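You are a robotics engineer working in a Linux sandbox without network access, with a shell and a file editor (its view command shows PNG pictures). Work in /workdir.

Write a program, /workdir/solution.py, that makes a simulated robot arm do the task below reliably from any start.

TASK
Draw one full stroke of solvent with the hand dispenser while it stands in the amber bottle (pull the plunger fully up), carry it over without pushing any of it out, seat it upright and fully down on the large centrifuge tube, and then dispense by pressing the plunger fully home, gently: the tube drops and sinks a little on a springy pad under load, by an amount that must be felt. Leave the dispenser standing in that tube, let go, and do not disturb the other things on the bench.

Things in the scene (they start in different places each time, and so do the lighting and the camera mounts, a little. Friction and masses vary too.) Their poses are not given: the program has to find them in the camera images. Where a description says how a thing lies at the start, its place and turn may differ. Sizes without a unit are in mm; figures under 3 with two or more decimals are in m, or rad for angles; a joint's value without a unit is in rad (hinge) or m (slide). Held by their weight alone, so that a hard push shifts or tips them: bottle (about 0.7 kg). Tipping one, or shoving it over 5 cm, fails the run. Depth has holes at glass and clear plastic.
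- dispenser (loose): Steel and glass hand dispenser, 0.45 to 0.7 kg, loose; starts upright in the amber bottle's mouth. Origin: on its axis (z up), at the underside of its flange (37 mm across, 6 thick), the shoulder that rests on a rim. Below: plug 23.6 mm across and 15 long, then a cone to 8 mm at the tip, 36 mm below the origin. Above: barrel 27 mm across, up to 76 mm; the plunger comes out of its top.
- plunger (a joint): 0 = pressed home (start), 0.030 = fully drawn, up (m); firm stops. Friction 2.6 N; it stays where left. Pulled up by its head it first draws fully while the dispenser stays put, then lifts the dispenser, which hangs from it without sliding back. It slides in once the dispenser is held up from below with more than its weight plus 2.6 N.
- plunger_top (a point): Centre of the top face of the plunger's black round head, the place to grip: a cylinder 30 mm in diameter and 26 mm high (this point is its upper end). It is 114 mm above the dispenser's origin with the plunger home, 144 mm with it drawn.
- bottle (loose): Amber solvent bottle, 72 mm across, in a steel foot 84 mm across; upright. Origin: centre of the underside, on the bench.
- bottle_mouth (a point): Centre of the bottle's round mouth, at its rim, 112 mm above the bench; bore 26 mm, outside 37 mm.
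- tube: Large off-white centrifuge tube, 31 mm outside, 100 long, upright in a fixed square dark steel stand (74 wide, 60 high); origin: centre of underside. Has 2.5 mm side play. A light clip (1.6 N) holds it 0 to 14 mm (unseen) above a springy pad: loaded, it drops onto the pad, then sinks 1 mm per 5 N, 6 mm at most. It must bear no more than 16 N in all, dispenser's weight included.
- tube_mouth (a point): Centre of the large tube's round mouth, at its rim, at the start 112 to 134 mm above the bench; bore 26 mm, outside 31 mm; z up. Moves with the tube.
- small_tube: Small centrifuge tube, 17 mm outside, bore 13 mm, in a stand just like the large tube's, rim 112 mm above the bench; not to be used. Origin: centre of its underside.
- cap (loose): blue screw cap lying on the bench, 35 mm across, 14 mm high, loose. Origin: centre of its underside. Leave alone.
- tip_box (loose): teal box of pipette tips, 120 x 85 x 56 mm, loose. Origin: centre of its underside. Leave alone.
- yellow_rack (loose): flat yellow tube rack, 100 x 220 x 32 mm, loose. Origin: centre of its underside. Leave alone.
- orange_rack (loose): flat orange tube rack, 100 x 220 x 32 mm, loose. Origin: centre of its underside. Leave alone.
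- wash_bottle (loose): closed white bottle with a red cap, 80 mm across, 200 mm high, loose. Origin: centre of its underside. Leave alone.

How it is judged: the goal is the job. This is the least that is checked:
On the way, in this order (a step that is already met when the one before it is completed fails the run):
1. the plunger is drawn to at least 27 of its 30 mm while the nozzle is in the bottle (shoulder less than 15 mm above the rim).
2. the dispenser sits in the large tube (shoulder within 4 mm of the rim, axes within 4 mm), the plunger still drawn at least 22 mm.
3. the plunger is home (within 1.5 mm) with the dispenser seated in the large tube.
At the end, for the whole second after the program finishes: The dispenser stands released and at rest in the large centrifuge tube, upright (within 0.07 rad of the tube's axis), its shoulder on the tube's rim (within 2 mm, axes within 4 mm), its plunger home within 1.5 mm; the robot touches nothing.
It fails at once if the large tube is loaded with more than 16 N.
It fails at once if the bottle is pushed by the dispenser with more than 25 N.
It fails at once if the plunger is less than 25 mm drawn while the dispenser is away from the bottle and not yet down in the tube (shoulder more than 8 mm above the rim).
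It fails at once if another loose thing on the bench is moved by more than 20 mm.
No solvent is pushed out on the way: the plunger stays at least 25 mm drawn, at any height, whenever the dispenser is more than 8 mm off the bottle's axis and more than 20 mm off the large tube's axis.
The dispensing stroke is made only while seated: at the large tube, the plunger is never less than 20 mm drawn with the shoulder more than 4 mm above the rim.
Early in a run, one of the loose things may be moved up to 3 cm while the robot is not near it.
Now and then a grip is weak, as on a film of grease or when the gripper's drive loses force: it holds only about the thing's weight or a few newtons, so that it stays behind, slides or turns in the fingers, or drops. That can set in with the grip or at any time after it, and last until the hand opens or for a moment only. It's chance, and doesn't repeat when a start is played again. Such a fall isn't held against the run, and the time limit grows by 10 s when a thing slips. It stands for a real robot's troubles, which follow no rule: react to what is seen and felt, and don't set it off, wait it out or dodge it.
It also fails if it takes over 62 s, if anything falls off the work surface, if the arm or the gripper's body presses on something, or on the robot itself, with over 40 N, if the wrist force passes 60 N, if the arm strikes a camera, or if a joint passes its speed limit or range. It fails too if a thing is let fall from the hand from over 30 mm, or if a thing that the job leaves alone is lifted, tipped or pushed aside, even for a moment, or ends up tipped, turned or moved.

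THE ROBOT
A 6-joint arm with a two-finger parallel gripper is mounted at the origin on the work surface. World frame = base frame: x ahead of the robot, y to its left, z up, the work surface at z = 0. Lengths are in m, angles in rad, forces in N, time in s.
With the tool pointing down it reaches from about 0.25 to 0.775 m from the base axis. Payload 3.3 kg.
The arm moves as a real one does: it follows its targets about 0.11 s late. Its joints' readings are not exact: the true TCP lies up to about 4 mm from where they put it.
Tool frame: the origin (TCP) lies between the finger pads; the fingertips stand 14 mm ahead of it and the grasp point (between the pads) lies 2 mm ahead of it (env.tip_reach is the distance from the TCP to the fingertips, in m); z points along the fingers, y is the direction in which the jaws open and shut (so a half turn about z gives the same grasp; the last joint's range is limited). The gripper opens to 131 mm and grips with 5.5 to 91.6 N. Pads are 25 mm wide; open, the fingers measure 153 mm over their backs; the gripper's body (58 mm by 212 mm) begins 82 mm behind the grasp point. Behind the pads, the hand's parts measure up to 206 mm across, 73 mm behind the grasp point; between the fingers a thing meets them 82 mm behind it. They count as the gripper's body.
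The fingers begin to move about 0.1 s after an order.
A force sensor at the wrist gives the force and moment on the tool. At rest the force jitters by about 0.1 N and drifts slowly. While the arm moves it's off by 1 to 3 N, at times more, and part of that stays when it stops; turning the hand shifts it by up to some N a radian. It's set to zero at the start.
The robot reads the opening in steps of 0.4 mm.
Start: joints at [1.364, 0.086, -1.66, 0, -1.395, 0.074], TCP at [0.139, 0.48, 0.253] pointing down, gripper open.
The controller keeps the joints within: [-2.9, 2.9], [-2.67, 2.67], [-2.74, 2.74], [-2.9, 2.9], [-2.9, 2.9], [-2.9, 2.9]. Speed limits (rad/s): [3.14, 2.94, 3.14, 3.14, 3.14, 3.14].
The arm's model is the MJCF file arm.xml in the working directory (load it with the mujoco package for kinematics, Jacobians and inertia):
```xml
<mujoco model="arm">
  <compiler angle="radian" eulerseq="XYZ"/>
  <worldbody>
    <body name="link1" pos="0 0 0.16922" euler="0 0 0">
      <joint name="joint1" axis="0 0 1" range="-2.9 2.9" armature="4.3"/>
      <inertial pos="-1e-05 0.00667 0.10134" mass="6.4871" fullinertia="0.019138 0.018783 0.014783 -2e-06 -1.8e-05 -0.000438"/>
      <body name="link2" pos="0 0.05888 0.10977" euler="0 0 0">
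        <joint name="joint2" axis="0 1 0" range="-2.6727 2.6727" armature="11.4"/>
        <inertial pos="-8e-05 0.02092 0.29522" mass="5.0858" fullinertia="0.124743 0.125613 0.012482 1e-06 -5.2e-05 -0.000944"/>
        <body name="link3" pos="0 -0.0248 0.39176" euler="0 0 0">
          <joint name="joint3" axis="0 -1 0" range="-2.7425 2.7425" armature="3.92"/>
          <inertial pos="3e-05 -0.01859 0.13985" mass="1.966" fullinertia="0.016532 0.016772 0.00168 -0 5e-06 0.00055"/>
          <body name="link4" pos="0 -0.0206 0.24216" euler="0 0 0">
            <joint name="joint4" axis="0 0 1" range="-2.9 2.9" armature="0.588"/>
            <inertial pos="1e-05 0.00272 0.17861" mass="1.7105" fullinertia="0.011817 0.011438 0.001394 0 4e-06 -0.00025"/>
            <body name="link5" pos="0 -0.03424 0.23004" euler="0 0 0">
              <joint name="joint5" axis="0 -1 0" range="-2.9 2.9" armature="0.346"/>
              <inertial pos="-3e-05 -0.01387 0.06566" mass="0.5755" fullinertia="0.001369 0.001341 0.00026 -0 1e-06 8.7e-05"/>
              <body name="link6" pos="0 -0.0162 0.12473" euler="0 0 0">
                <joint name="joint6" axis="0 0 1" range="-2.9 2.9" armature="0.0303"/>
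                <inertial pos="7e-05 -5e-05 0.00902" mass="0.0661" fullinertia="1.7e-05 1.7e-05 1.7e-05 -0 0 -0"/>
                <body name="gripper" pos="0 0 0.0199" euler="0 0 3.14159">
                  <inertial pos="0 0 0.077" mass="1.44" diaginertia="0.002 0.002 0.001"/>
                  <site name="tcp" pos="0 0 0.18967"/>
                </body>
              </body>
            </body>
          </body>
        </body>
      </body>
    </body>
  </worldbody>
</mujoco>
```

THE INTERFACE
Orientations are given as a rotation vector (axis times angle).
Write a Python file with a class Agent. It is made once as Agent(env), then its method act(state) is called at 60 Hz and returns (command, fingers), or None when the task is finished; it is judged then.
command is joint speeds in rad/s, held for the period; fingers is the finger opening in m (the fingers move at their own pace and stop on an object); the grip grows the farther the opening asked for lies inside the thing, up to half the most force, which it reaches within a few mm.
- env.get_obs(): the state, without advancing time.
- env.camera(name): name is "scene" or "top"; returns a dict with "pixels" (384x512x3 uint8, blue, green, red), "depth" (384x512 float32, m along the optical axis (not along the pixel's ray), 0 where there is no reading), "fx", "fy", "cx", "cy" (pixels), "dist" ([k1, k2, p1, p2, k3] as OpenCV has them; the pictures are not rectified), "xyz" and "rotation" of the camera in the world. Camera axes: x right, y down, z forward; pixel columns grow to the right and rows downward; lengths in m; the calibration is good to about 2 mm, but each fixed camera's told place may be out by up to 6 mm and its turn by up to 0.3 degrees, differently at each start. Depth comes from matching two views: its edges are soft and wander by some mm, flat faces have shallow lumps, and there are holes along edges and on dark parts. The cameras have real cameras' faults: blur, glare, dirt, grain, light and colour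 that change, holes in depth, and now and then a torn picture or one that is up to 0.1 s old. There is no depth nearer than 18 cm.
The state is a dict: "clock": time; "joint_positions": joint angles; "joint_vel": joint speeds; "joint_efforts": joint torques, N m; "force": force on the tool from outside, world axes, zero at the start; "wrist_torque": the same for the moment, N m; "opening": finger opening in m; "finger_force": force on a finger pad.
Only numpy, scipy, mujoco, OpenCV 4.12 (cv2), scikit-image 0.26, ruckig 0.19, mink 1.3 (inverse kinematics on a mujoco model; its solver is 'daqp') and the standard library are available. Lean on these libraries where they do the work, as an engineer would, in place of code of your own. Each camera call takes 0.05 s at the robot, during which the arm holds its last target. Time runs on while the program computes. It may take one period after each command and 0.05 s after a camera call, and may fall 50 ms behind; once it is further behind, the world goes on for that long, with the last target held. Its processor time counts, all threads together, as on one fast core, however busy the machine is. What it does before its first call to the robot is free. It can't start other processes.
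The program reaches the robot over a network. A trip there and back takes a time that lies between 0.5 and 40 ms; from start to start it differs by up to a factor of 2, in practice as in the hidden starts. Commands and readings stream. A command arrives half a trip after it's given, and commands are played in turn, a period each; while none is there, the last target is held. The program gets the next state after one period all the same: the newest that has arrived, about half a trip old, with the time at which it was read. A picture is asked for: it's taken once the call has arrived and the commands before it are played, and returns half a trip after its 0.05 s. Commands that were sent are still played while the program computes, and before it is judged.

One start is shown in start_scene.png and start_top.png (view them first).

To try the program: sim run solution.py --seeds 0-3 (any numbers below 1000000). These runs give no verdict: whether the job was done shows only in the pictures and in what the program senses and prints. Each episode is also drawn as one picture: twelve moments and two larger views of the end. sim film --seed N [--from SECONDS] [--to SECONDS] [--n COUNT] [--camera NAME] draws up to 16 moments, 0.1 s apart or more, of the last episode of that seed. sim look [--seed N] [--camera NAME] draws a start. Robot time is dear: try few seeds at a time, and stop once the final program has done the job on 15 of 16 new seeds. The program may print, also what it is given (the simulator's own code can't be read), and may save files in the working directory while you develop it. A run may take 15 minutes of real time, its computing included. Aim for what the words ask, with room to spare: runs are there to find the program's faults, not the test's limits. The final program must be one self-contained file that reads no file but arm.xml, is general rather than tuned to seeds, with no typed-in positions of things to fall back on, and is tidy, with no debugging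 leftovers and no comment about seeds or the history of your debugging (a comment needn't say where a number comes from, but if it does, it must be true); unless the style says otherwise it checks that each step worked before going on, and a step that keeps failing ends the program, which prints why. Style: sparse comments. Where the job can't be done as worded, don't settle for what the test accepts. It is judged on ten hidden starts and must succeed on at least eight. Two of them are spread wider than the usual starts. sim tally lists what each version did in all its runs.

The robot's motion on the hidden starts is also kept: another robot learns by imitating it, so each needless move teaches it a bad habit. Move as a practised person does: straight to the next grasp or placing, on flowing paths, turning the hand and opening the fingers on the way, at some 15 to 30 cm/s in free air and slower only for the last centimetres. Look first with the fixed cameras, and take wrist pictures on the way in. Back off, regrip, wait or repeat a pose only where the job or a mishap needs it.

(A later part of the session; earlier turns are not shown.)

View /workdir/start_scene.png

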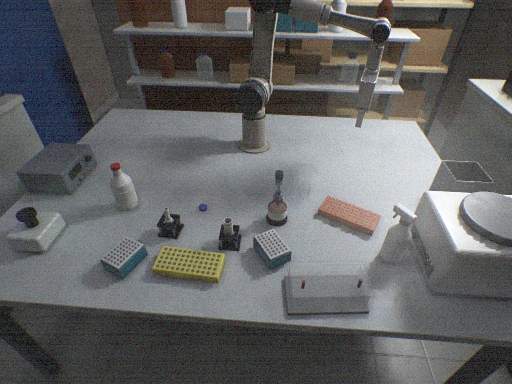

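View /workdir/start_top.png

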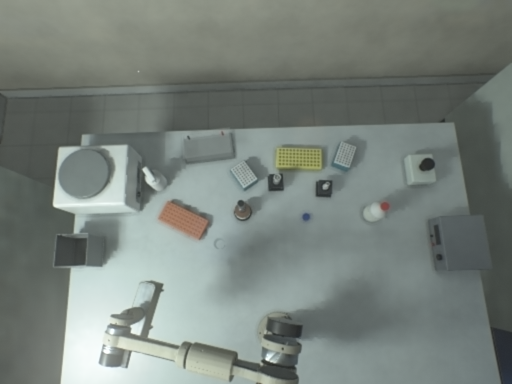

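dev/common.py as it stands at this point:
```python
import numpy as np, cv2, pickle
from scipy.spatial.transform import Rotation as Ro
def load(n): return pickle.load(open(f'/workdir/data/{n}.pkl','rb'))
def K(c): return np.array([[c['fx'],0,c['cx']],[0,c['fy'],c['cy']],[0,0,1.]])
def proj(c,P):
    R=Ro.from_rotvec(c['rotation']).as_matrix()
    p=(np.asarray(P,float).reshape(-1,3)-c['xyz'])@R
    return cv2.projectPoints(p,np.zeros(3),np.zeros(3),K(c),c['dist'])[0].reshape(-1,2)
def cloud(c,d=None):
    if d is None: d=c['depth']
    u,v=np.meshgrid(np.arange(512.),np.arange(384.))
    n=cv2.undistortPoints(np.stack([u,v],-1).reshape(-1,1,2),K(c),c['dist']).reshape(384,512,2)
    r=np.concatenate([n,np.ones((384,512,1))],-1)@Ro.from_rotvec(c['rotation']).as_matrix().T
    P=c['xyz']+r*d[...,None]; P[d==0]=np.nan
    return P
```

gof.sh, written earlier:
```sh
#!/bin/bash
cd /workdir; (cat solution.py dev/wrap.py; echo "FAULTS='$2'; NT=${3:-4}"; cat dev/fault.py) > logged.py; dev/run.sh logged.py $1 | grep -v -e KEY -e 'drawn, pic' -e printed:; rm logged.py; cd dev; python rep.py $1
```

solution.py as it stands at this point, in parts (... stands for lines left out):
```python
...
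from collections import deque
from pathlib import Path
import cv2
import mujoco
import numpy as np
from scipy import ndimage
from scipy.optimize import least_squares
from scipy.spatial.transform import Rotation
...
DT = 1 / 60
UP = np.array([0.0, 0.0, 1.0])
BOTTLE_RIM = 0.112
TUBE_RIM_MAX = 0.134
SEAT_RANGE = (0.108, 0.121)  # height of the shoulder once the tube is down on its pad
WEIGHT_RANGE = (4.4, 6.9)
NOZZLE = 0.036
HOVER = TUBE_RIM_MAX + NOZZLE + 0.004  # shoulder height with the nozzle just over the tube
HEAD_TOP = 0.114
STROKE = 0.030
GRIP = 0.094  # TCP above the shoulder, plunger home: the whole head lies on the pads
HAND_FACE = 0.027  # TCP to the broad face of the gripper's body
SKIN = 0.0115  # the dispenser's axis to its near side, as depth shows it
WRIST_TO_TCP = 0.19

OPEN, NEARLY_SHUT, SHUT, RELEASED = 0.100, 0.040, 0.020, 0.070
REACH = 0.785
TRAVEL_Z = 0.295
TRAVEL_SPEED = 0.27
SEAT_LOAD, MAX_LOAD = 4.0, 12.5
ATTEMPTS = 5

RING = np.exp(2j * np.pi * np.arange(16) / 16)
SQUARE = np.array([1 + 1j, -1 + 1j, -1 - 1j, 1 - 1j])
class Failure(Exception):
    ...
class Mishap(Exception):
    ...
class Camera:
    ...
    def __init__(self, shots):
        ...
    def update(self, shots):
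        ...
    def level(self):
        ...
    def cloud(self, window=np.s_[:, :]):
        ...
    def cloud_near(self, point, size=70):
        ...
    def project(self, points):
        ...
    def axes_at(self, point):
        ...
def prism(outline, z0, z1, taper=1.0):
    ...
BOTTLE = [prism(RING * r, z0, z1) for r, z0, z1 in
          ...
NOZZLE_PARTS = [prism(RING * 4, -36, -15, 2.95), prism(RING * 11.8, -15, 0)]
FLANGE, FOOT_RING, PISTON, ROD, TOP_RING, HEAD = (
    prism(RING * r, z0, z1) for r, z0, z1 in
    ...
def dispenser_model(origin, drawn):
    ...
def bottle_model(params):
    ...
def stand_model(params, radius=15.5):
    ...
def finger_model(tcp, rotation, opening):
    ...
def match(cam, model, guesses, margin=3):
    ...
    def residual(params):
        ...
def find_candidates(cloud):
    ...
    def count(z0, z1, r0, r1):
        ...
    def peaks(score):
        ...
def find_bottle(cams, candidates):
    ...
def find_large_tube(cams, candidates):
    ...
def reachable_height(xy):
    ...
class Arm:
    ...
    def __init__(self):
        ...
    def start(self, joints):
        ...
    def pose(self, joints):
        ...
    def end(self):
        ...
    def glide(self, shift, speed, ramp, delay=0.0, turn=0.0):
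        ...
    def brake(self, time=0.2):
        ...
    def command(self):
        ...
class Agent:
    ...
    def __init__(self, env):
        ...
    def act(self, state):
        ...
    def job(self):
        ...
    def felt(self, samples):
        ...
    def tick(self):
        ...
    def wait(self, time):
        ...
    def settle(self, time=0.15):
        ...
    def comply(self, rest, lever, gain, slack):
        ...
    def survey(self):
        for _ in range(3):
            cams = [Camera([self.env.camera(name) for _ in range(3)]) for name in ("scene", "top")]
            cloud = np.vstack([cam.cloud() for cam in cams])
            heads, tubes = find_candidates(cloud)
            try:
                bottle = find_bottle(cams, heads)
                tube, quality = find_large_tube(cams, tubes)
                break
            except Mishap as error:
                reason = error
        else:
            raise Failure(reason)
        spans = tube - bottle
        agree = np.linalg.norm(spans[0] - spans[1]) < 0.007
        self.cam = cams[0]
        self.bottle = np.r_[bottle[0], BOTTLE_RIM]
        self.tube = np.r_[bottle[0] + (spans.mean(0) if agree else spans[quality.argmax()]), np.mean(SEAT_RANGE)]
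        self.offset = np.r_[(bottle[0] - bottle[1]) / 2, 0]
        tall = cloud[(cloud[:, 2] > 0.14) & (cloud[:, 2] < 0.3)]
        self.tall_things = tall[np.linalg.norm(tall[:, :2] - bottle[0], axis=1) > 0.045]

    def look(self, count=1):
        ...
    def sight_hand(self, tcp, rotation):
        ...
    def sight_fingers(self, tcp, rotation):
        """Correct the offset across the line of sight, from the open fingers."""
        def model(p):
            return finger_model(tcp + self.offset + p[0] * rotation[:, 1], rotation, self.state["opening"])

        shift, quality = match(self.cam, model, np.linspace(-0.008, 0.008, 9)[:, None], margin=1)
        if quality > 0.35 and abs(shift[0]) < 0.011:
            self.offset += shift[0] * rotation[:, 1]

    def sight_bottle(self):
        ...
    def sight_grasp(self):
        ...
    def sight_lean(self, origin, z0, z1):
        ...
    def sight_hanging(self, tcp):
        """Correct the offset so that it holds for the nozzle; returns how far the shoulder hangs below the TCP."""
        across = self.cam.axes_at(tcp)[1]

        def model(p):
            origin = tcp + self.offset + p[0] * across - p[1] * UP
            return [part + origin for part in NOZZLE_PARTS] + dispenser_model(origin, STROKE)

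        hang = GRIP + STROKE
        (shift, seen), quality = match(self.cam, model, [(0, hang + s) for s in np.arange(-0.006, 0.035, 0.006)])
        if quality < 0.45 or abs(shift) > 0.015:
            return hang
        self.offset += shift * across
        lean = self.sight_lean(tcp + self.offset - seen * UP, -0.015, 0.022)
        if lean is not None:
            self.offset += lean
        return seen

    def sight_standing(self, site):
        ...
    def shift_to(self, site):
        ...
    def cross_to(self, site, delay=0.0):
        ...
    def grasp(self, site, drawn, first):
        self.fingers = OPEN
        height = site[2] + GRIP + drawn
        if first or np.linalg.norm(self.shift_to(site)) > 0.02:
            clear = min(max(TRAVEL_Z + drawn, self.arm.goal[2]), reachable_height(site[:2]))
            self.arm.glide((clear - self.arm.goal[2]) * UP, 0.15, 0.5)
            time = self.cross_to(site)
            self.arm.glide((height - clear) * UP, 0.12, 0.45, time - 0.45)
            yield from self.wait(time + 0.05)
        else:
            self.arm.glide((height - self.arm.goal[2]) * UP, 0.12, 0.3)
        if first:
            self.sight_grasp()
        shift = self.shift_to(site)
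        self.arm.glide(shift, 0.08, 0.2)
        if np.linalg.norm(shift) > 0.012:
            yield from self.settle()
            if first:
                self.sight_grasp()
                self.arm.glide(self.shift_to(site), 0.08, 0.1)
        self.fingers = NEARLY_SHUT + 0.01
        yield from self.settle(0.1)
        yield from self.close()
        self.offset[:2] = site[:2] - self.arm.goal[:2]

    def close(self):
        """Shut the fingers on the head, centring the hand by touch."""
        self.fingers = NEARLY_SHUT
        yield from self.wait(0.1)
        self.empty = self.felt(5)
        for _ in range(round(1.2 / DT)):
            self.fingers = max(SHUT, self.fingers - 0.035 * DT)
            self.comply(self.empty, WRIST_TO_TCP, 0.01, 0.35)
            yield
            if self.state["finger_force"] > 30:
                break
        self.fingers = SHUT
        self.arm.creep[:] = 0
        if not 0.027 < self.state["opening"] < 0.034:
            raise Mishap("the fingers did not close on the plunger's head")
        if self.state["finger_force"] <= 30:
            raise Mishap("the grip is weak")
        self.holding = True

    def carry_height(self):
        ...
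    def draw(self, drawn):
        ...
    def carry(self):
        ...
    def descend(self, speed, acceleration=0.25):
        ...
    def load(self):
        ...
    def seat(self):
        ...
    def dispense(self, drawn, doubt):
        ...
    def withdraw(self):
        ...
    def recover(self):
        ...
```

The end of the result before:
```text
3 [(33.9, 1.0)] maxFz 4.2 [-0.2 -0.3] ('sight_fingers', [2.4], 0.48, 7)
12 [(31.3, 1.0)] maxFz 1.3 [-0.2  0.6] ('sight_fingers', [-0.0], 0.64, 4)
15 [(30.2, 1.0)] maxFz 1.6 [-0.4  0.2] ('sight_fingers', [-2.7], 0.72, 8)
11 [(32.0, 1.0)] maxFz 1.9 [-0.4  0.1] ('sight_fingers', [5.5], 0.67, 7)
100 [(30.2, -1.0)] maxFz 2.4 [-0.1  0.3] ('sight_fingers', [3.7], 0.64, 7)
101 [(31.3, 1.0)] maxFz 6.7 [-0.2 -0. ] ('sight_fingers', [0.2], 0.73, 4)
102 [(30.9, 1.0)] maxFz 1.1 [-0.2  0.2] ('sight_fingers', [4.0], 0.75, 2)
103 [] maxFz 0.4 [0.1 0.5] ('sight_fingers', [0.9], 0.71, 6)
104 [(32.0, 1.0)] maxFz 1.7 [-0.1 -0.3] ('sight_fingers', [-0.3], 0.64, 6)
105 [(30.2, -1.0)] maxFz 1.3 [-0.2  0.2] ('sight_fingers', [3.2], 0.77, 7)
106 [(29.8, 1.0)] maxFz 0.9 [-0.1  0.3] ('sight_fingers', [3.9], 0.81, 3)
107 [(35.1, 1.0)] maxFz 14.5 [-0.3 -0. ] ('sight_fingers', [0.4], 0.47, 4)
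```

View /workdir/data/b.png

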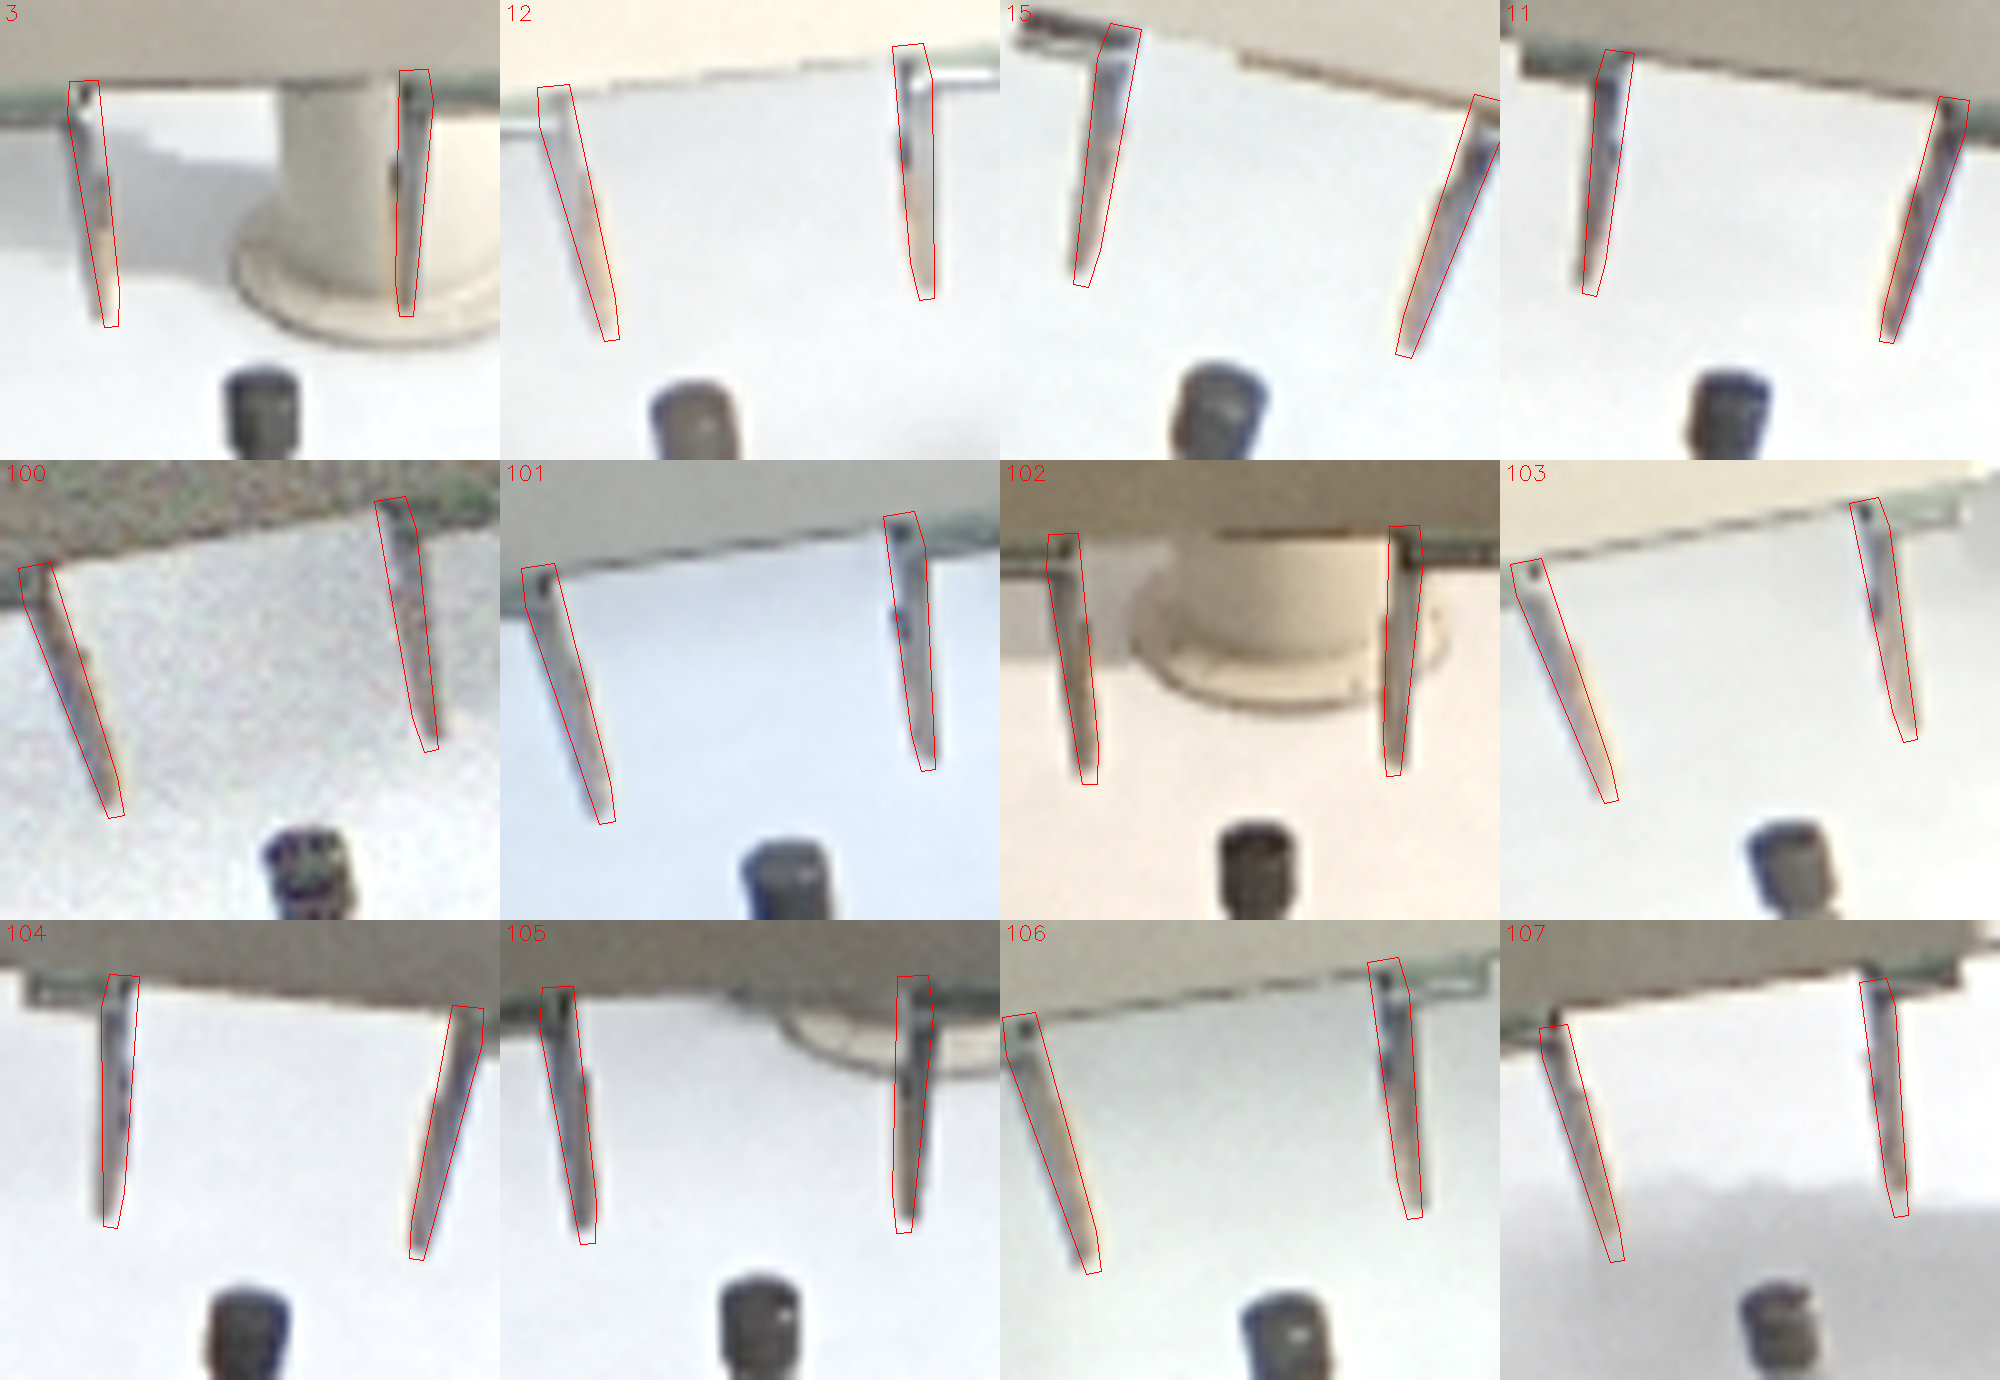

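```bash
cd /workdir; python - <<'E'
s=open('solution.py').read()
def rep(a,b):
    global s
    assert s.count(a)==1,a
    s=s.replace(a,b)
rep("yield from self.wait(time + 0.05)","yield from self.wait(time + 0.15)")
rep("""        for _ in range(round(1.2 / DT)):
            self.fingers = max(SHUT, self.fingers - 0.035 * DT)
            self.comply(self.empty, WRIST_TO_TCP, 0.01, 0.35)
            yield
            if self.state["finger_force"] > 30:
                break
""","""        for _ in range(round(3.0 / DT)):
            push = self.comply(self.empty, WRIST_TO_TCP, 0.012, 0.3)
            # Clamping the dispenser while one finger has it tilted would jam it down on the rim.
            if push < 0.5 or self.state["opening"] < 0.031:
                self.fingers -= 0.025 * DT
            yield
            if self.state["finger_force"] > 30 or self.fingers < SHUT:
                break
""")
rep("0.100, 0.040, 0.020, 0.070","0.100, 0.039, 0.020, 0.070")
rep("        return seen\n","        return max(seen, hang)\n")
open('solution.py','w').write(s)
E
cat >> dev/fault.py <<'E'
    def sight_fingers(s,tcp,R):
        super().sight_fingers(tcp,R)
        if s.kind=='aside': s.offset+=R[:,1]*NT/1000
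E
cd dev; ./gof.sh 107 aside 4; ./gof.sh 101 aside -7; python plot.py r107:4:8 r101:4:9
```

View /workdir/data/a.png

```text
seed 107: ran (14.62 s, 0.1 s of it while the program computed)
  peaks (forces smoothed over 0.04 s; joint_speed as a share of its limit): {'wrist_N': 6.51, 'joint_speed': 0.27}
    FAULT aside
    Done: the dispenser stands in the large tube, its plunger home.
1 run
== 107 b [ 444.8 -234.8  112. ] t [478.8  64.4 110.2] W 5.0
    grasp@0.0 close@4.7 draw@5.3 carry@6.9 seat@8.7 dispense@10.5 withdraw@12.2
    off grasp[ 3.4 -0.3] close[ 5.9 -3.6] draw[ 5.8 -3.1] dispense[ 6.4 -4.5]
    fits sight_finge[2.3] q0.34 bottle_mode[444.8, -234.8] q0.75 sight_hangi[-1.4, 124.1] q0.77 sight_stand[-1.1, -2.8] q0.69
    maxload 10.1 maxM 0.30 closeM 0.54 hangM [13. 33.] seat move [-0.6  1.4] comply [ 1.4 -0.1] z [236.2, 205.7]
seed 101: ran (15.69 s, 0.1 s of it while the program computed)
  peaks (forces smoothed over 0.04 s; joint_speed as a share of its limit): {'wrist_N': 6.91, 'joint_speed': 0.25}
    FAULT aside
    Done: the dispenser stands in the large tube, its plunger home.
1 run
== 101 b [ 618.7 -242.1  112. ] t [508.6  97.5 114.3] W 5.6
    grasp@0.0 close@5.0 draw@6.2 carry@7.8 seat@9.8 dispense@11.4 withdraw@13.3
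    off grasp[3.2 1. ] close[1.2 7.7] draw[4.3 0.6] dispense[ 5.3 -0.9]
    fits sight_finge[0.1] q0.70 bottle_mode[618.7, -242.1] q0.83 sight_hangi[-1.6, 123.6] q0.69 sight_stand[-1.5, -1.0] q0.82
    maxload 11.3 maxM 0.29 closeM 0.50 hangM [14. 20.] seat move [-1.   1.6] comply [ 0.6 -1.5] z [240.3, 209.4]
```

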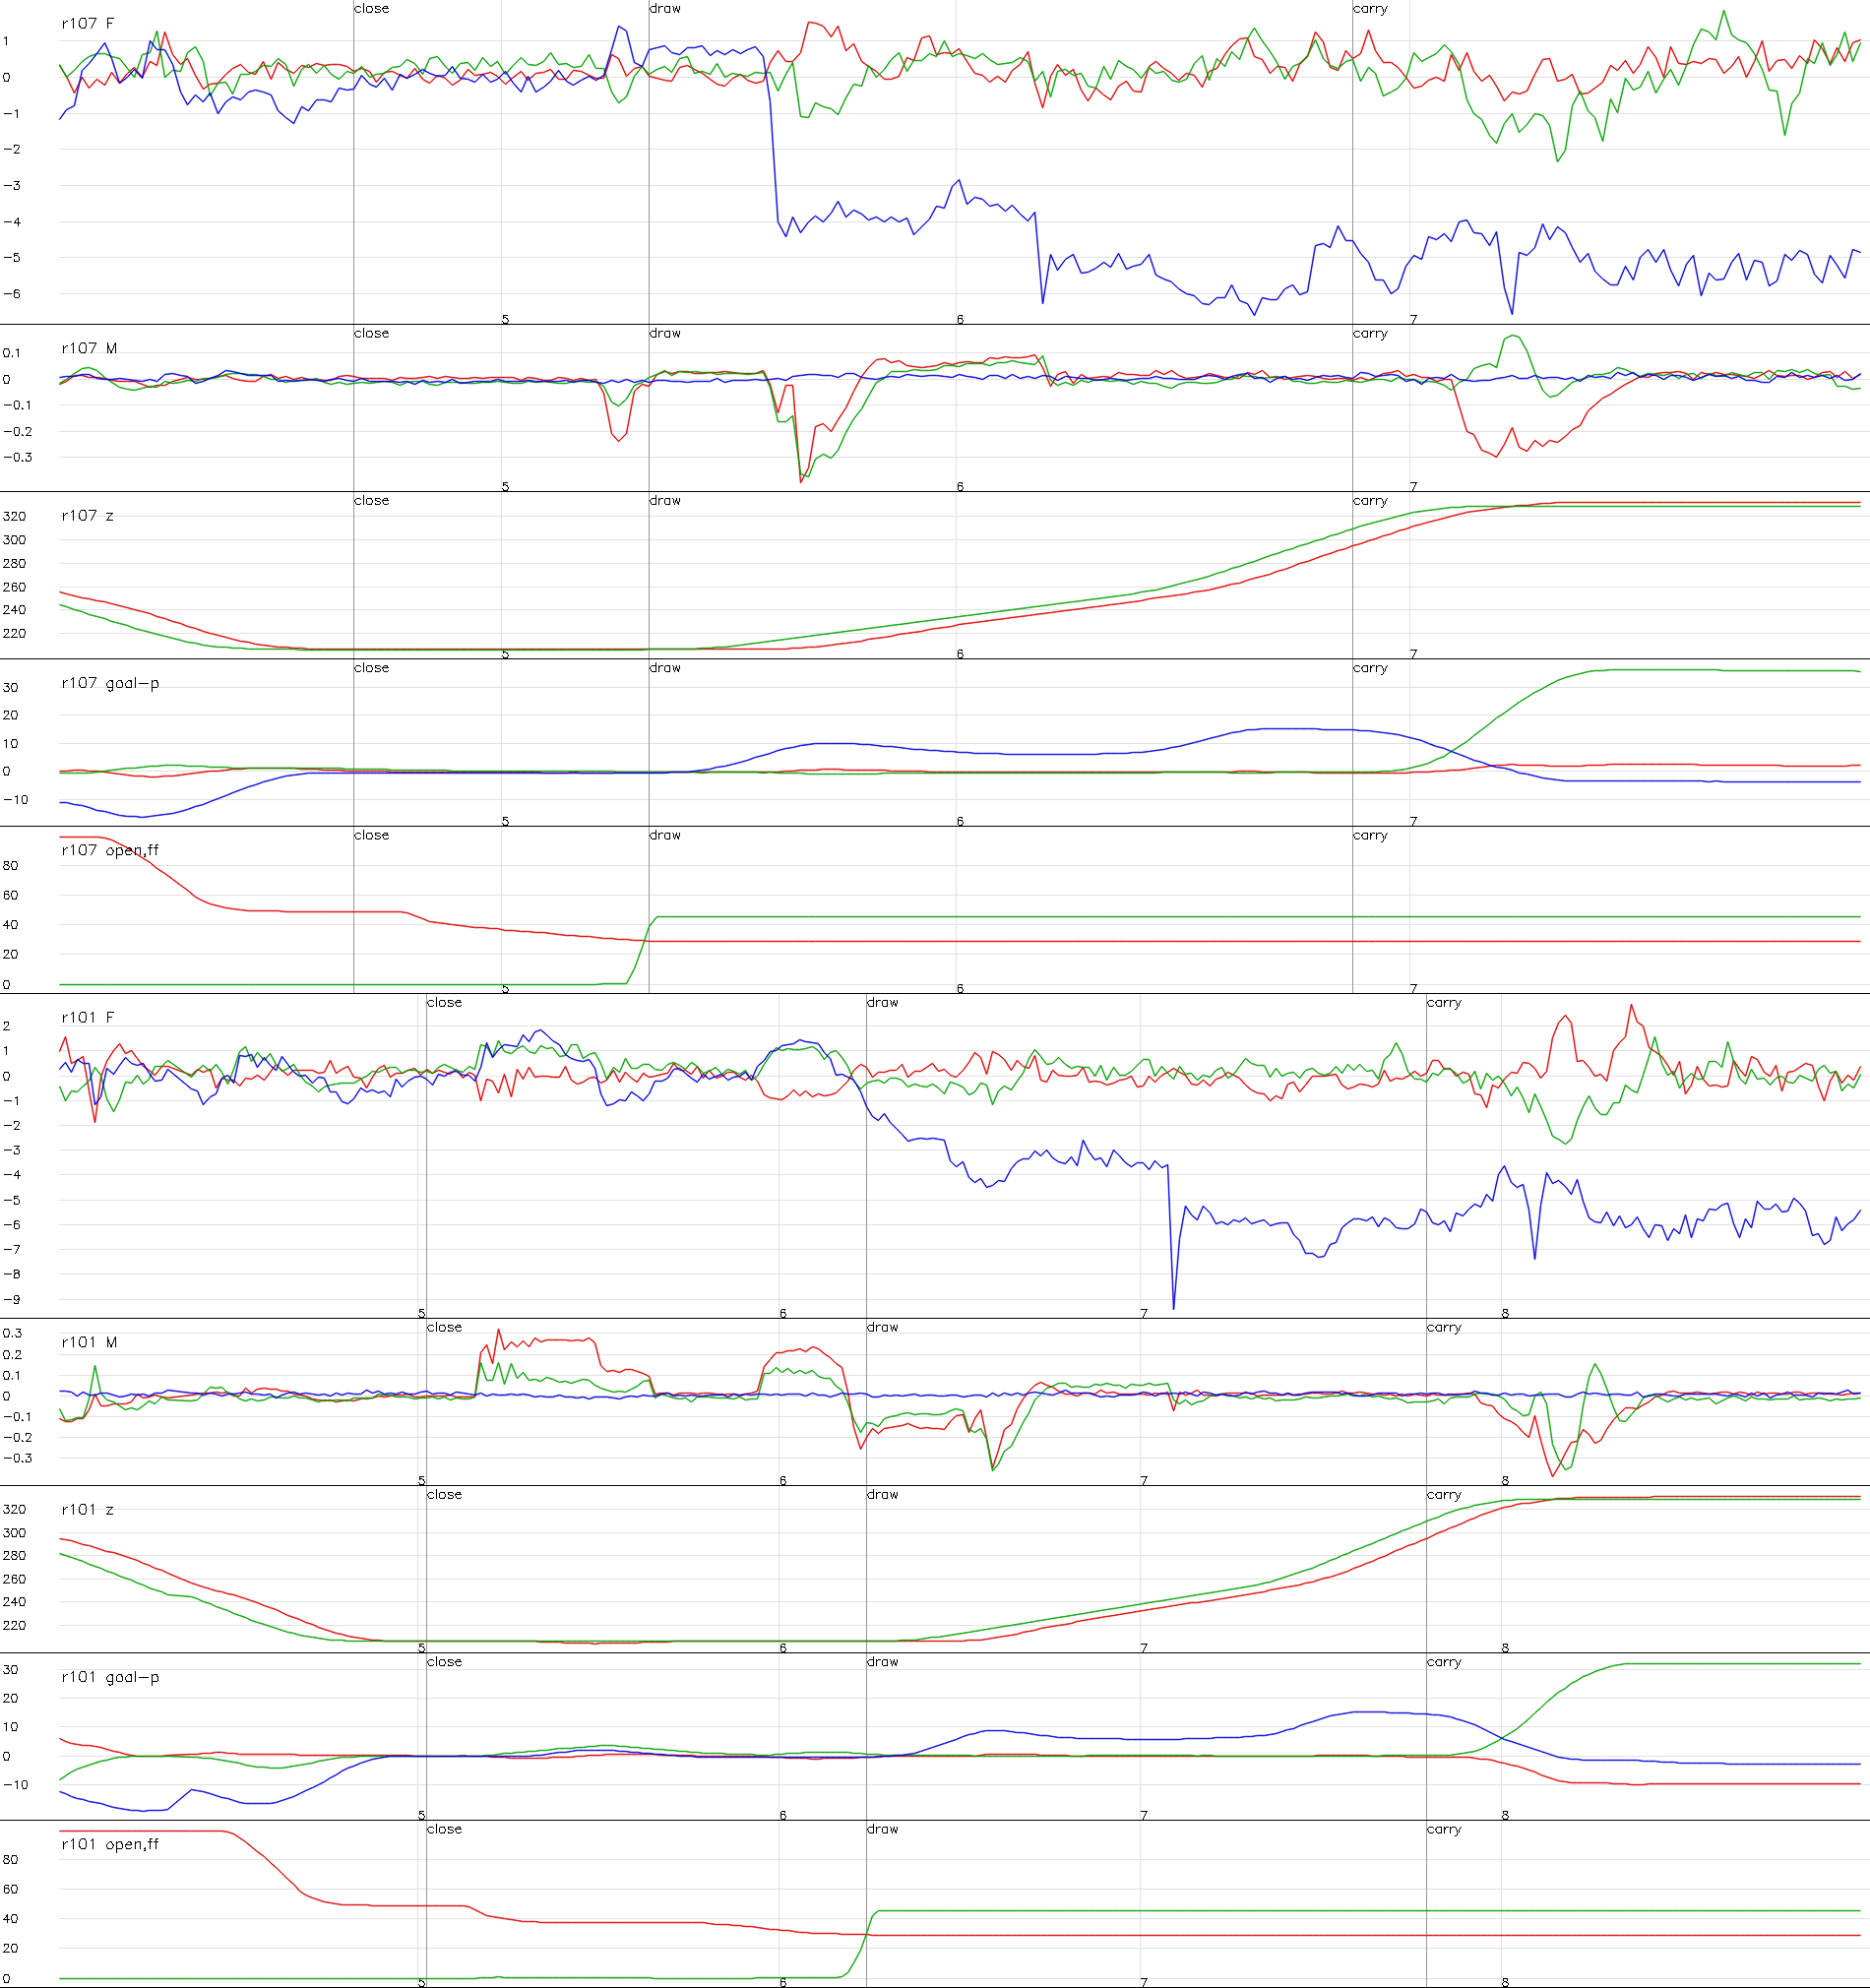

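```bash
cd /workdir; python - <<'E'
s=open('solution.py').read()
def rep(a,b):
    global s
    assert s.count(a)==1,a
    s=s.replace(a,b)
rep("quality > 0.35 and","quality > 0.25 and")
rep("""        agree = np.linalg.norm(spans[0] - spans[1]) < 0.007
""","""        if np.linalg.norm(spans[0] - spans[1]) < 0.007:
            span = spans.mean(0)
        else:
            span = spans[0 if quality[0] > 0.7 else quality.argmax()]
""")
rep("(spans.mean(0) if agree else spans[quality.argmax()])","span")
rep("np.r_[(bottle[0] - bottle[1]) / 2, 0]","np.r_[np.clip((bottle[0] - bottle[1]) / 2, -0.006, 0.006), 0]")
open('solution.py','w').write(s)
E
cd dev; cat > t10.py <<'E'
from common import *
import sys; sys.path.insert(0,'/workdir'); import solution as S
np.set_printoptions(precision=2,suppress=True)
d=load('s0')
for b,t in [((.33,-.42),(.6,.48)),((.76,.1),(.4,-.4)),((.4,.4),(.7,-.33)),((.55,-.54),(.35,.1)),((.33,0),(.775,0))]:
    a=S.Agent(None); a.cam=S.Camera(d['scene'][:1]); a.offset=np.zeros(3); A=a.arm; A.start(d['st'][0]['joint_positions']); V=[];E=[];Q=[];R=[]
    def play():
        while A.strokes: V.append(A.command()); E.append(np.linalg.norm(A.pose(A.joints)[0]-A.goal[:3])); Q.append(A.joints.copy()); R.append(np.linalg.norm(A.goal[:2]))
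    b=np.r_[b,.112]; t=np.r_[t,.112]; A.glide((min(.295,S.reachable_height(b[:2]))-A.goal[2])*S.UP,.15,.5); a.cross_to(b); play()
    A.glide((.206-A.goal[2])*S.UP,.12,.45); play(); top=min(.329,S.reachable_height(b[:2]),S.reachable_height(t[:2])); A.glide((top-.206)*S.UP,.13,.45); play(); a.cross_to(t); play(); A.glide((.21-top)*S.UP,.12,.3); play()
    print(b[:2],t[:2],'top %.3f'%top,'v',abs(np.array(V)).max(0),'err %.2f mm'%(max(E)*1e3),'q',abs(np.array(Q)).max(0),'rmin %.2f'%min(R))
E
python t10.py; sed -n '285,700p' ../solution.py; awk 'length>120' ../solution.py
```

```text
[ 0.33 -0.42] [0.6  0.48] top 0.327 v [0.9  0.91 1.46 0.01 0.56 0.87] err 0.10 mm q [1.36 0.97 2.04 0.   1.92 1.31] rmin 0.30
[0.76 0.1 ] [ 0.4 -0.4] top 0.329 v [0.56 0.79 1.28 0.01 0.49 0.67] err 0.07 mm q [1.36 0.96 1.66 0.   1.92 1.21] rmin 0.48
[0.4 0.4] [ 0.7  -0.33] top 0.315 v [0.52 0.84 1.37 0.01 0.53 0.83] err 0.09 mm q [1.36 0.99 1.66 0.   1.91 1.11] rmin 0.50
[ 0.55 -0.54] [0.35 0.1 ] top 0.322 v [0.88 0.96 1.54 0.01 0.59 0.98] err 0.08 mm q [1.36 0.98 2.06 0.   1.91 1.39] rmin 0.31
[0.33 0.  ] [0.78 0.  ] top 0.313 v [0.88 1.05 1.68 0.01 0.64 0.27] err 0.12 mm q [1.36 0.99 2.14 0.   1.9  0.21] rmin 0.31
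        self.step = np.r_[self.creep * DT, 0] + sum(s.popleft() for s in self.strokes)
        self.strokes = [s for s in self.strokes if s]
        self.goal = self.goal + self.step
        tcp, rotation = self.pose(self.joints)
        mujoco.mj_comPos(self.model, self.data)
        jac = np.zeros((6, 6))
        mujoco.mj_jacSite(self.model, self.data, jac[:3], jac[3:], 0)
        c, s = np.cos(self.goal[3]), np.sin(self.goal[3])
        wanted = np.array([[-c, -s, 0], [-s, c, 0], [0, 0, -1]])
        error = np.r_[self.goal[:3] - tcp, Rotation.from_matrix(wanted @ rotation.T).as_rotvec()]
        speeds = jac.T @ np.linalg.solve(jac @ jac.T + 1e-4 * np.eye(6), error) / DT
        speeds /= max(1.0, abs(speeds).max() / 2.0)
        self.joints += speeds * DT
        return speeds


class Agent:
    """Places are kept as the scene camera has them; self.offset is the hand as seen less the hand as read."""

    def __init__(self, env):
        self.env = env
        self.arm = Arm()
        self.fingers = 0.131
        self.holding = False
        self.weight = np.mean(WEIGHT_RANGE)
        self.wrenches = deque(maxlen=90)
        self.script = None

    def act(self, state):
        self.state = state
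        self.tcp = self.arm.pose(state["joint_positions"])[0]
        self.wrenches.append(np.r_[state["force"], state["wrist_torque"]])
        if self.script is None:
            self.arm.start(state["joint_positions"])
            self.script = self.job()
        try:
            if np.linalg.norm(self.felt(3)[:3]) > 30:
                raise Failure("the hand met an unexpected force")
            next(self.script)
        except StopIteration:
            return None
        except Failure as reason:
            print("Stopped:", reason)
            return None
        return self.arm.command(), self.fingers

    def job(self):
        self.survey()
        site, drawn = self.bottle, 0.0
        for attempt in range(ATTEMPTS):
            try:
                yield from self.grasp(site, drawn, first=attempt == 0)
                if site is self.bottle:
                    yield from self.draw(drawn)
                    yield from self.carry()
                    yield from self.seat()
                    yield from self.dispense(STROKE, doubt=0.004)
                else:
                    self.hanging = self.empty - np.r_[self.weight * UP, 0, 0, 0]
                    yield from self.dispense(drawn, doubt=0.015)
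                yield from self.withdraw()
                print("Done: the dispenser stands in the large tube, its plunger home.")
                return
            except Mishap as reason:
                print("Mishap:", reason)
                site, drawn = yield from self.recover()
        raise Failure(f"the job was not done in {ATTEMPTS} attempts")

    # Sensing

    def felt(self, samples):
        return np.median(list(self.wrenches)[-samples:], 0)

    def tick(self):
        yield
        if self.holding and self.state["opening"] < 0.026:
            self.holding = False
            raise Mishap("the dispenser slipped out of the fingers")

    def wait(self, time):
        for _ in range(round(time / DT)):
            yield from self.tick()

    def settle(self, time=0.15):
        while self.arm.strokes:
            yield from self.tick()
        yield from self.wait(time)

    def comply(self, rest, lever, gain, slack):
        """Give way sideways to the push that the wrist moment shows; returns that push in N."""
        moment = (self.felt(3) - rest)[3:5]
        push = np.array([-moment[1], moment[0]]) / lever
        size = np.linalg.norm(push)
        self.arm.creep[:2] = push / (size + 1e-9) * np.clip(gain * (size - slack), 0, 0.015)
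        return size

    def survey(self):
        for _ in range(3):
            cams = [Camera([self.env.camera(name) for _ in range(3)]) for name in ("scene", "top")]
            cloud = np.vstack([cam.cloud() for cam in cams])
            heads, tubes = find_candidates(cloud)
            try:
                bottle = find_bottle(cams, heads)
                tube, quality = find_large_tube(cams, tubes)
                break
            except Mishap as error:
                reason = error
        else:
            raise Failure(reason)
        spans = tube - bottle
        if np.linalg.norm(spans[0] - spans[1]) < 0.007:
            span = spans.mean(0)
        else:
            span = spans[0 if quality[0] > 0.7 else quality.argmax()]
        self.cam = cams[0]
        self.bottle = np.r_[bottle[0], BOTTLE_RIM]
        self.tube = np.r_[bottle[0] + span, np.mean(SEAT_RANGE)]
        self.offset = np.r_[np.clip((bottle[0] - bottle[1]) / 2, -0.006, 0.006), 0]
        tall = cloud[(cloud[:, 2] > 0.14) & (cloud[:, 2] < 0.3)]
        self.tall_things = tall[np.linalg.norm(tall[:, :2] - bottle[0], axis=1) > 0.045]

    def look(self, count=1):
        """Take scene pictures; returns the tool's pose at about that time."""
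        self.cam.update([self.env.camera("scene") for _ in range(count)])
        return self.arm.pose((self.state["joint_positions"] + self.env.get_obs()["joint_positions"]) / 2)

    def sight_hand(self, tcp, rotation):
        """Correct the offset along the line of sight, from the depth of the gripper's face."""
        normal = rotation[:, 0] * np.sign(rotation[:, 0] @ (self.cam.xyz - tcp))
        p = self.cam.cloud_near(tcp + 0.13 * UP) - tcp - self.offset
        out = p @ normal - HAND_FACE
        face = (abs(p[:, 2] - 0.135) < 0.03) & (abs(p @ rotation[:, 1]) < 0.07) & (abs(out) < 0.025)
        if face.sum() > 100:
            self.offset += normal * np.median(out[face])

    def sight_fingers(self, tcp, rotation):
        """Correct the offset across the line of sight, from the open fingers."""
        def model(p):
            return finger_model(tcp + self.offset + p[0] * rotation[:, 1], rotation, self.state["opening"])

        shift, quality = match(self.cam, model, np.linspace(-0.008, 0.008, 9)[:, None], margin=1)
        if quality > 0.25 and abs(shift[0]) < 0.011:
            self.offset += shift[0] * rotation[:, 1]

    def sight_bottle(self):
        """Find the bottle again, as it may have been moved."""
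        toward, across = self.cam.axes_at(self.bottle)
        fits = [match(self.cam, bottle_model, self.bottle[:2])]
        p = self.cam.cloud_near(self.bottle) - self.bottle
        p = p[(abs(p @ across) < 0.046) & (abs(p @ toward) < 0.055) & (p[:, 2] > 0.055) & (p[:, 2] < HEAD_TOP)]
        if len(p) > 10:
            shift = (np.median(p, 0) - 0.01 * toward)[:2]
            if np.linalg.norm(shift) > 0.006:
                fits.append(match(self.cam, bottle_model, self.bottle[:2] + shift))
        place, quality = max(fits, key=lambda fit: fit[1])
        if quality > 0.5:
            self.bottle[:2] = place

    def sight_grasp(self):
        pose = self.look()
        self.sight_hand(*pose)
        self.sight_fingers(*pose)
        self.sight_bottle()

    def sight_lean(self, origin, z0, z1):
        """How far a stretch of the dispenser lies off along the line of sight, beyond depth's noise, or None."""
        toward, across = self.cam.axes_at(origin)
        p = self.cam.cloud_near(origin + z0 * UP) - origin
        out = p @ toward - SKIN
        out = out[(abs(p @ across) < 0.012) & (abs(out) < 0.035) & (p[:, 2] > z0) & (p[:, 2] < z1)]
        if len(out) < 15:
            return None
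        return toward * (np.median(out) - np.clip(np.median(out), -0.002, 0.002))

    def sight_hanging(self, tcp):
        """Correct the offset so that it holds for the nozzle; returns how far the shoulder hangs below the TCP."""
        across = self.cam.axes_at(tcp)[1]

        def model(p):
            origin = tcp + self.offset + p[0] * across - p[1] * UP
            return [part + origin for part in NOZZLE_PARTS] + dispenser_model(origin, STROKE)

        hang = GRIP + STROKE
        (shift, seen), quality = match(self.cam, model, [(0, hang + s) for s in np.arange(-0.006, 0.035, 0.006)])
        if quality < 0.45 or abs(shift) > 0.015:
            return hang
        self.offset += shift * across
        lean = self.sight_lean(tcp + self.offset - seen * UP, -0.015, 0.022)
        if lean is not None:
            self.offset += lean
        return max(seen, hang)

    def sight_standing(self, site):
        """The level shift of the head and the plunger's draw, for a dispenser standing at the site, or None."""
        across = self.cam.axes_at(site)[1]
        guesses = [(s, d) for s in (-0.006, 0, 0.006) for d in np.arange(-0.005, 0.036, 0.01)]
        (shift, drawn), quality = match(self.cam, lambda p: dispenser_model(site + p[0] * across, p[1]), guesses)
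        lean = self.sight_lean(site + shift * across, 0.055, HEAD_TOP + max(drawn, 0))
        if quality < 0.5 or lean is None:
            return None
        return shift * across + lean, float(np.clip(drawn, 0, STROKE))

    # Steps

    def shift_to(self, site):
        """The level shift from where the strokes under way end to over the site."""
        return np.r_[(site - self.offset)[:2] - self.arm.end[:2], 0]

    def cross_to(self, site, delay=0.0):
        """Glide over the site, turning the jaws across the line of sight; returns the time this takes."""
        start, shift = self.arm.end, self.shift_to(site)
        toward = self.cam.axes_at(site)[0]
        turn = (np.arctan2(toward[1], toward[0]) - start[3] + np.pi / 2) % np.pi - np.pi / 2
        time = self.arm.glide(shift, TRAVEL_SPEED, 0.55, delay, turn)
        # Bow outwards where the straight line would pass too near the base.
        line = start[:2] + np.linspace(0, 1, 21)[:, None] * shift[:2]
        nearest = line[np.linalg.norm(line, axis=1).argmin()]
        lack = 0.3 - np.linalg.norm(nearest)
        if lack > 0:
            bow, quarter = np.r_[nearest / np.linalg.norm(nearest) * lack, 0], (time - delay) / 4
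            self.arm.glide(bow, TRAVEL_SPEED, quarter, delay)
            self.arm.glide(-bow, TRAVEL_SPEED, quarter, delay + 2 * quarter)
        return time

    def grasp(self, site, drawn, first):
        self.fingers = OPEN
        height = site[2] + GRIP + drawn
        if first or np.linalg.norm(self.shift_to(site)) > 0.02:
            clear = min(max(TRAVEL_Z + drawn, self.arm.goal[2]), reachable_height(site[:2]))
            self.arm.glide((clear - self.arm.goal[2]) * UP, 0.15, 0.5)
            time = self.cross_to(site)
            self.arm.glide((height - clear) * UP, 0.12, 0.45, time - 0.45)
            yield from self.wait(time + 0.15)
        else:
            self.arm.glide((height - self.arm.goal[2]) * UP, 0.12, 0.3)
        if first:
            self.sight_grasp()
        shift = self.shift_to(site)
        self.arm.glide(shift, 0.08, 0.2)
        if np.linalg.norm(shift) > 0.012:
            yield from self.settle()
            if first:
                self.sight_grasp()
                self.arm.glide(self.shift_to(site), 0.08, 0.1)
        self.fingers = NEARLY_SHUT + 0.01
        yield from self.settle(0.1)
        yield from self.close()
        self.offset[:2] = site[:2] - self.arm.goal[:2]

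    def close(self):
        """Shut the fingers on the head, centring the hand by touch."""
        self.fingers = NEARLY_SHUT
        yield from self.wait(0.1)
        self.empty = self.felt(5)
        for _ in range(round(3.0 / DT)):
            push = self.comply(self.empty, WRIST_TO_TCP, 0.012, 0.3)
            # Clamping the dispenser while one finger has it tilted would jam it down on the rim.
            if push < 0.5 or self.state["opening"] < 0.031:
                self.fingers -= 0.025 * DT
            yield
            if self.state["finger_force"] > 30 or self.fingers < SHUT:
                break
        self.fingers = SHUT
        self.arm.creep[:] = 0
        if not 0.027 < self.state["opening"] < 0.034:
            raise Mishap("the fingers did not close on the plunger's head")
        if self.state["finger_force"] <= 30:
            raise Mishap("the grip is weak")
        self.holding = True

    def carry_height(self):
        """High enough for the nozzle to clear everything on the way, even if the head slides to the fingertips."""
        span = (self.tube - self.bottle)[:2]
        p = self.tall_things[:, :2] - self.bottle[:2]
        aside = np.linalg.norm(p - np.clip(p @ span / (span @ span), 0, 1)[:, None] * span, axis=1)
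        tops = np.sort(self.tall_things[aside < 0.06, 2])
        top = tops[-5] if len(tops) > 10 else TUBE_RIM_MAX
        limit = min(reachable_height(self.bottle[:2]), reachable_height(self.tube[:2]))
        return min(top + 0.035 + NOZZLE + GRIP + STROKE, limit)

    def draw(self, drawn):
        """Pull the plunger up until the dispenser hangs from it, and go on lifting it out."""
        self.hanging_z = self.arm.goal[2] + STROKE - drawn
        top = self.carry_height()
        time = self.arm.glide((STROKE - drawn + 0.016) * UP, 0.05, 0.3)
        self.arm.glide((top - self.arm.end[2]) * UP, 0.13, 0.45, time - 0.3)
        borne = False
        while self.arm.goal[2] < max(top - 0.022, BOTTLE_RIM + 0.012 + NOZZLE + GRIP + STROKE) and self.arm.strokes:
            lifted = self.tcp[2] - self.hanging_z
            if lifted < 0.02:
                self.comply(self.empty, WRIST_TO_TCP + GRIP, 0.003, 0.8)
            else:
                self.arm.creep[:] = 0
            borne = borne or (lifted > 0.002 and self.empty[2] - self.felt(6)[2] > 3.8)
            if self.state["finger_force"] < 20 or (lifted > 0.025 and not borne):
                raise Mishap("the grip did not lift the dispenser")
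            yield from self.tick()
        self.arm.creep[:] = 0

    def carry(self):
        time = self.cross_to(self.tube)
        drop = HOVER + GRIP + STROKE - self.arm.end[2]
        time = max(time, self.arm.glide(drop * UP, 0.12, 0.3, time - 0.25) - 0.25)
        yield from self.wait(time)
        self.hanging = self.felt(60)
        self.weight = np.clip(self.empty[2] - self.hanging[2], *WEIGHT_RANGE)
        yield from self.wait(0.05)

    def descend(self, speed, acceleration=0.25):
        self.arm.creep[2] += np.clip(-speed - self.arm.creep[2], -acceleration * DT, acceleration * DT)

    def load(self):
        """The load on the tube."""
        return self.felt(3)[2] - self.hanging[2]

    def seat(self):
        """Lower the nozzle into the tube until the tube rests on its pad and bears the dispenser."""
        for _ in range(3):
            tcp, rotation = self.look()
            self.sight_hand(tcp, rotation)
            hang = self.sight_hanging(tcp)
            shift, slid = self.shift_to(self.tube), hang - GRIP - STROKE
            if np.linalg.norm(shift) > 0.007 or slid > 0.008:
                self.arm.glide(shift + (HOVER + hang - self.arm.end[2]) * UP, 0.1, 0.15)
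                yield from self.settle()
            else:
                self.arm.glide(shift, 0.05, 0.12)
            moments = []
            while self.load() < SEAT_LOAD or self.arm.strokes:
                shoulder = self.tcp[2] - hang
                if shoulder < SEAT_RANGE[0] - 0.015:
                    raise Failure("the dispenser met no tube where it was seen")
                push = 0.0
                if len(moments) < 20:
                    moments.append(self.wrenches[-1][3:])
                    self.hanging[3:] = np.median(moments, 0)
                else:
                    push = self.comply(self.hanging, WRIST_TO_TCP + hang, 0.006, 0.3)
                self.descend((0.05 if shoulder > 0.135 else 0.025) / max(1.0, push))
                yield from self.tick()
            shoulder = self.tcp[2] - hang - 0.002
            if shoulder < SEAT_RANGE[1]:
                self.tube[2] = shoulder
            if shoulder < SEAT_RANGE[1] + 0.012:
                return
            print("Mishap: the nozzle caught on the tube's rim")
            self.arm.creep[:] = 0
            self.arm.glide((HOVER + hang - self.arm.goal[2]) * UP, 0.08, 0.15)
            yield from self.settle(0.3)
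            self.hanging = self.felt(10)
        raise Failure("the nozzle would not enter the tube")

    def dispense(self, drawn, doubt):
        """Press until the load rises above the plunger's friction, slowly wherever its stop may come."""
        start, loads = self.tcp[2], []
        while True:
            left = drawn - (start - self.tcp[2])
            loads.append(self.load())
            limit = max(np.median(loads[-60:]) + 1.5, self.weight + 4.0)
            if loads[-1] > MAX_LOAD or (left < doubt and loads[-1] > limit):
                break
            if left < -doubt - 0.004:
                raise Mishap("the plunger's stop was not felt")
            self.comply(self.hanging, WRIST_TO_TCP + GRIP, 0.003, 0.6)
            self.descend(0.025 if drawn - (start - self.arm.goal[2]) > doubt else 0.005, 0.15)
            yield from self.tick()
        self.arm.creep[:] = 0
        self.holding = False
        self.fingers = RELEASED
        if left > doubt:
            raise Mishap("the plunger stopped early")

    def withdraw(self):
        yield from self.wait(0.2)
        if self.state["opening"] < 0.033:
            yield from self.wait(0.5)
            if self.state["opening"] < 0.033:
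                raise Failure("the fingers did not open")
        self.arm.glide(0.06 * UP, 0.15, 0.35)
        yield from self.settle(0.1)
        self.look(2)
        seen = self.sight_standing(self.tube)
        if seen is None or seen[1] > 0.007:
            raise Mishap("the dispenser is not seen in the tube with its plunger home")

    def recover(self):
        """Set down what is still held, let go, and see where the dispenser stands."""
        held, self.holding = self.holding, False
        self.arm.brake()
        yield from self.settle(0)
        if held and np.linalg.norm(self.shift_to(self.bottle)) < 0.015:
            while self.tcp[2] > self.hanging_z and self.felt(3)[2] < self.empty[2]:
                self.descend(0.04)
                yield
            self.arm.brake(0.1)
        self.fingers = OPEN
        yield from self.wait(0.3)
        # Any lower, the gripper's body may hide a drawn plunger's head.
        self.arm.glide(max(BOTTLE_RIM + HEAD_TOP - self.arm.goal[2], 0) * UP, 0.12, 0.2)
        yield from self.settle(0.1)
        for _ in range(3):
            self.look(3)
            for site in (self.tube, self.bottle):
                seen = self.sight_standing(site)
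                if seen is not None:
                    site += seen[0]
                    return site, seen[1]
        raise Failure("the dispenser stands neither in the bottle nor in the tube")
```

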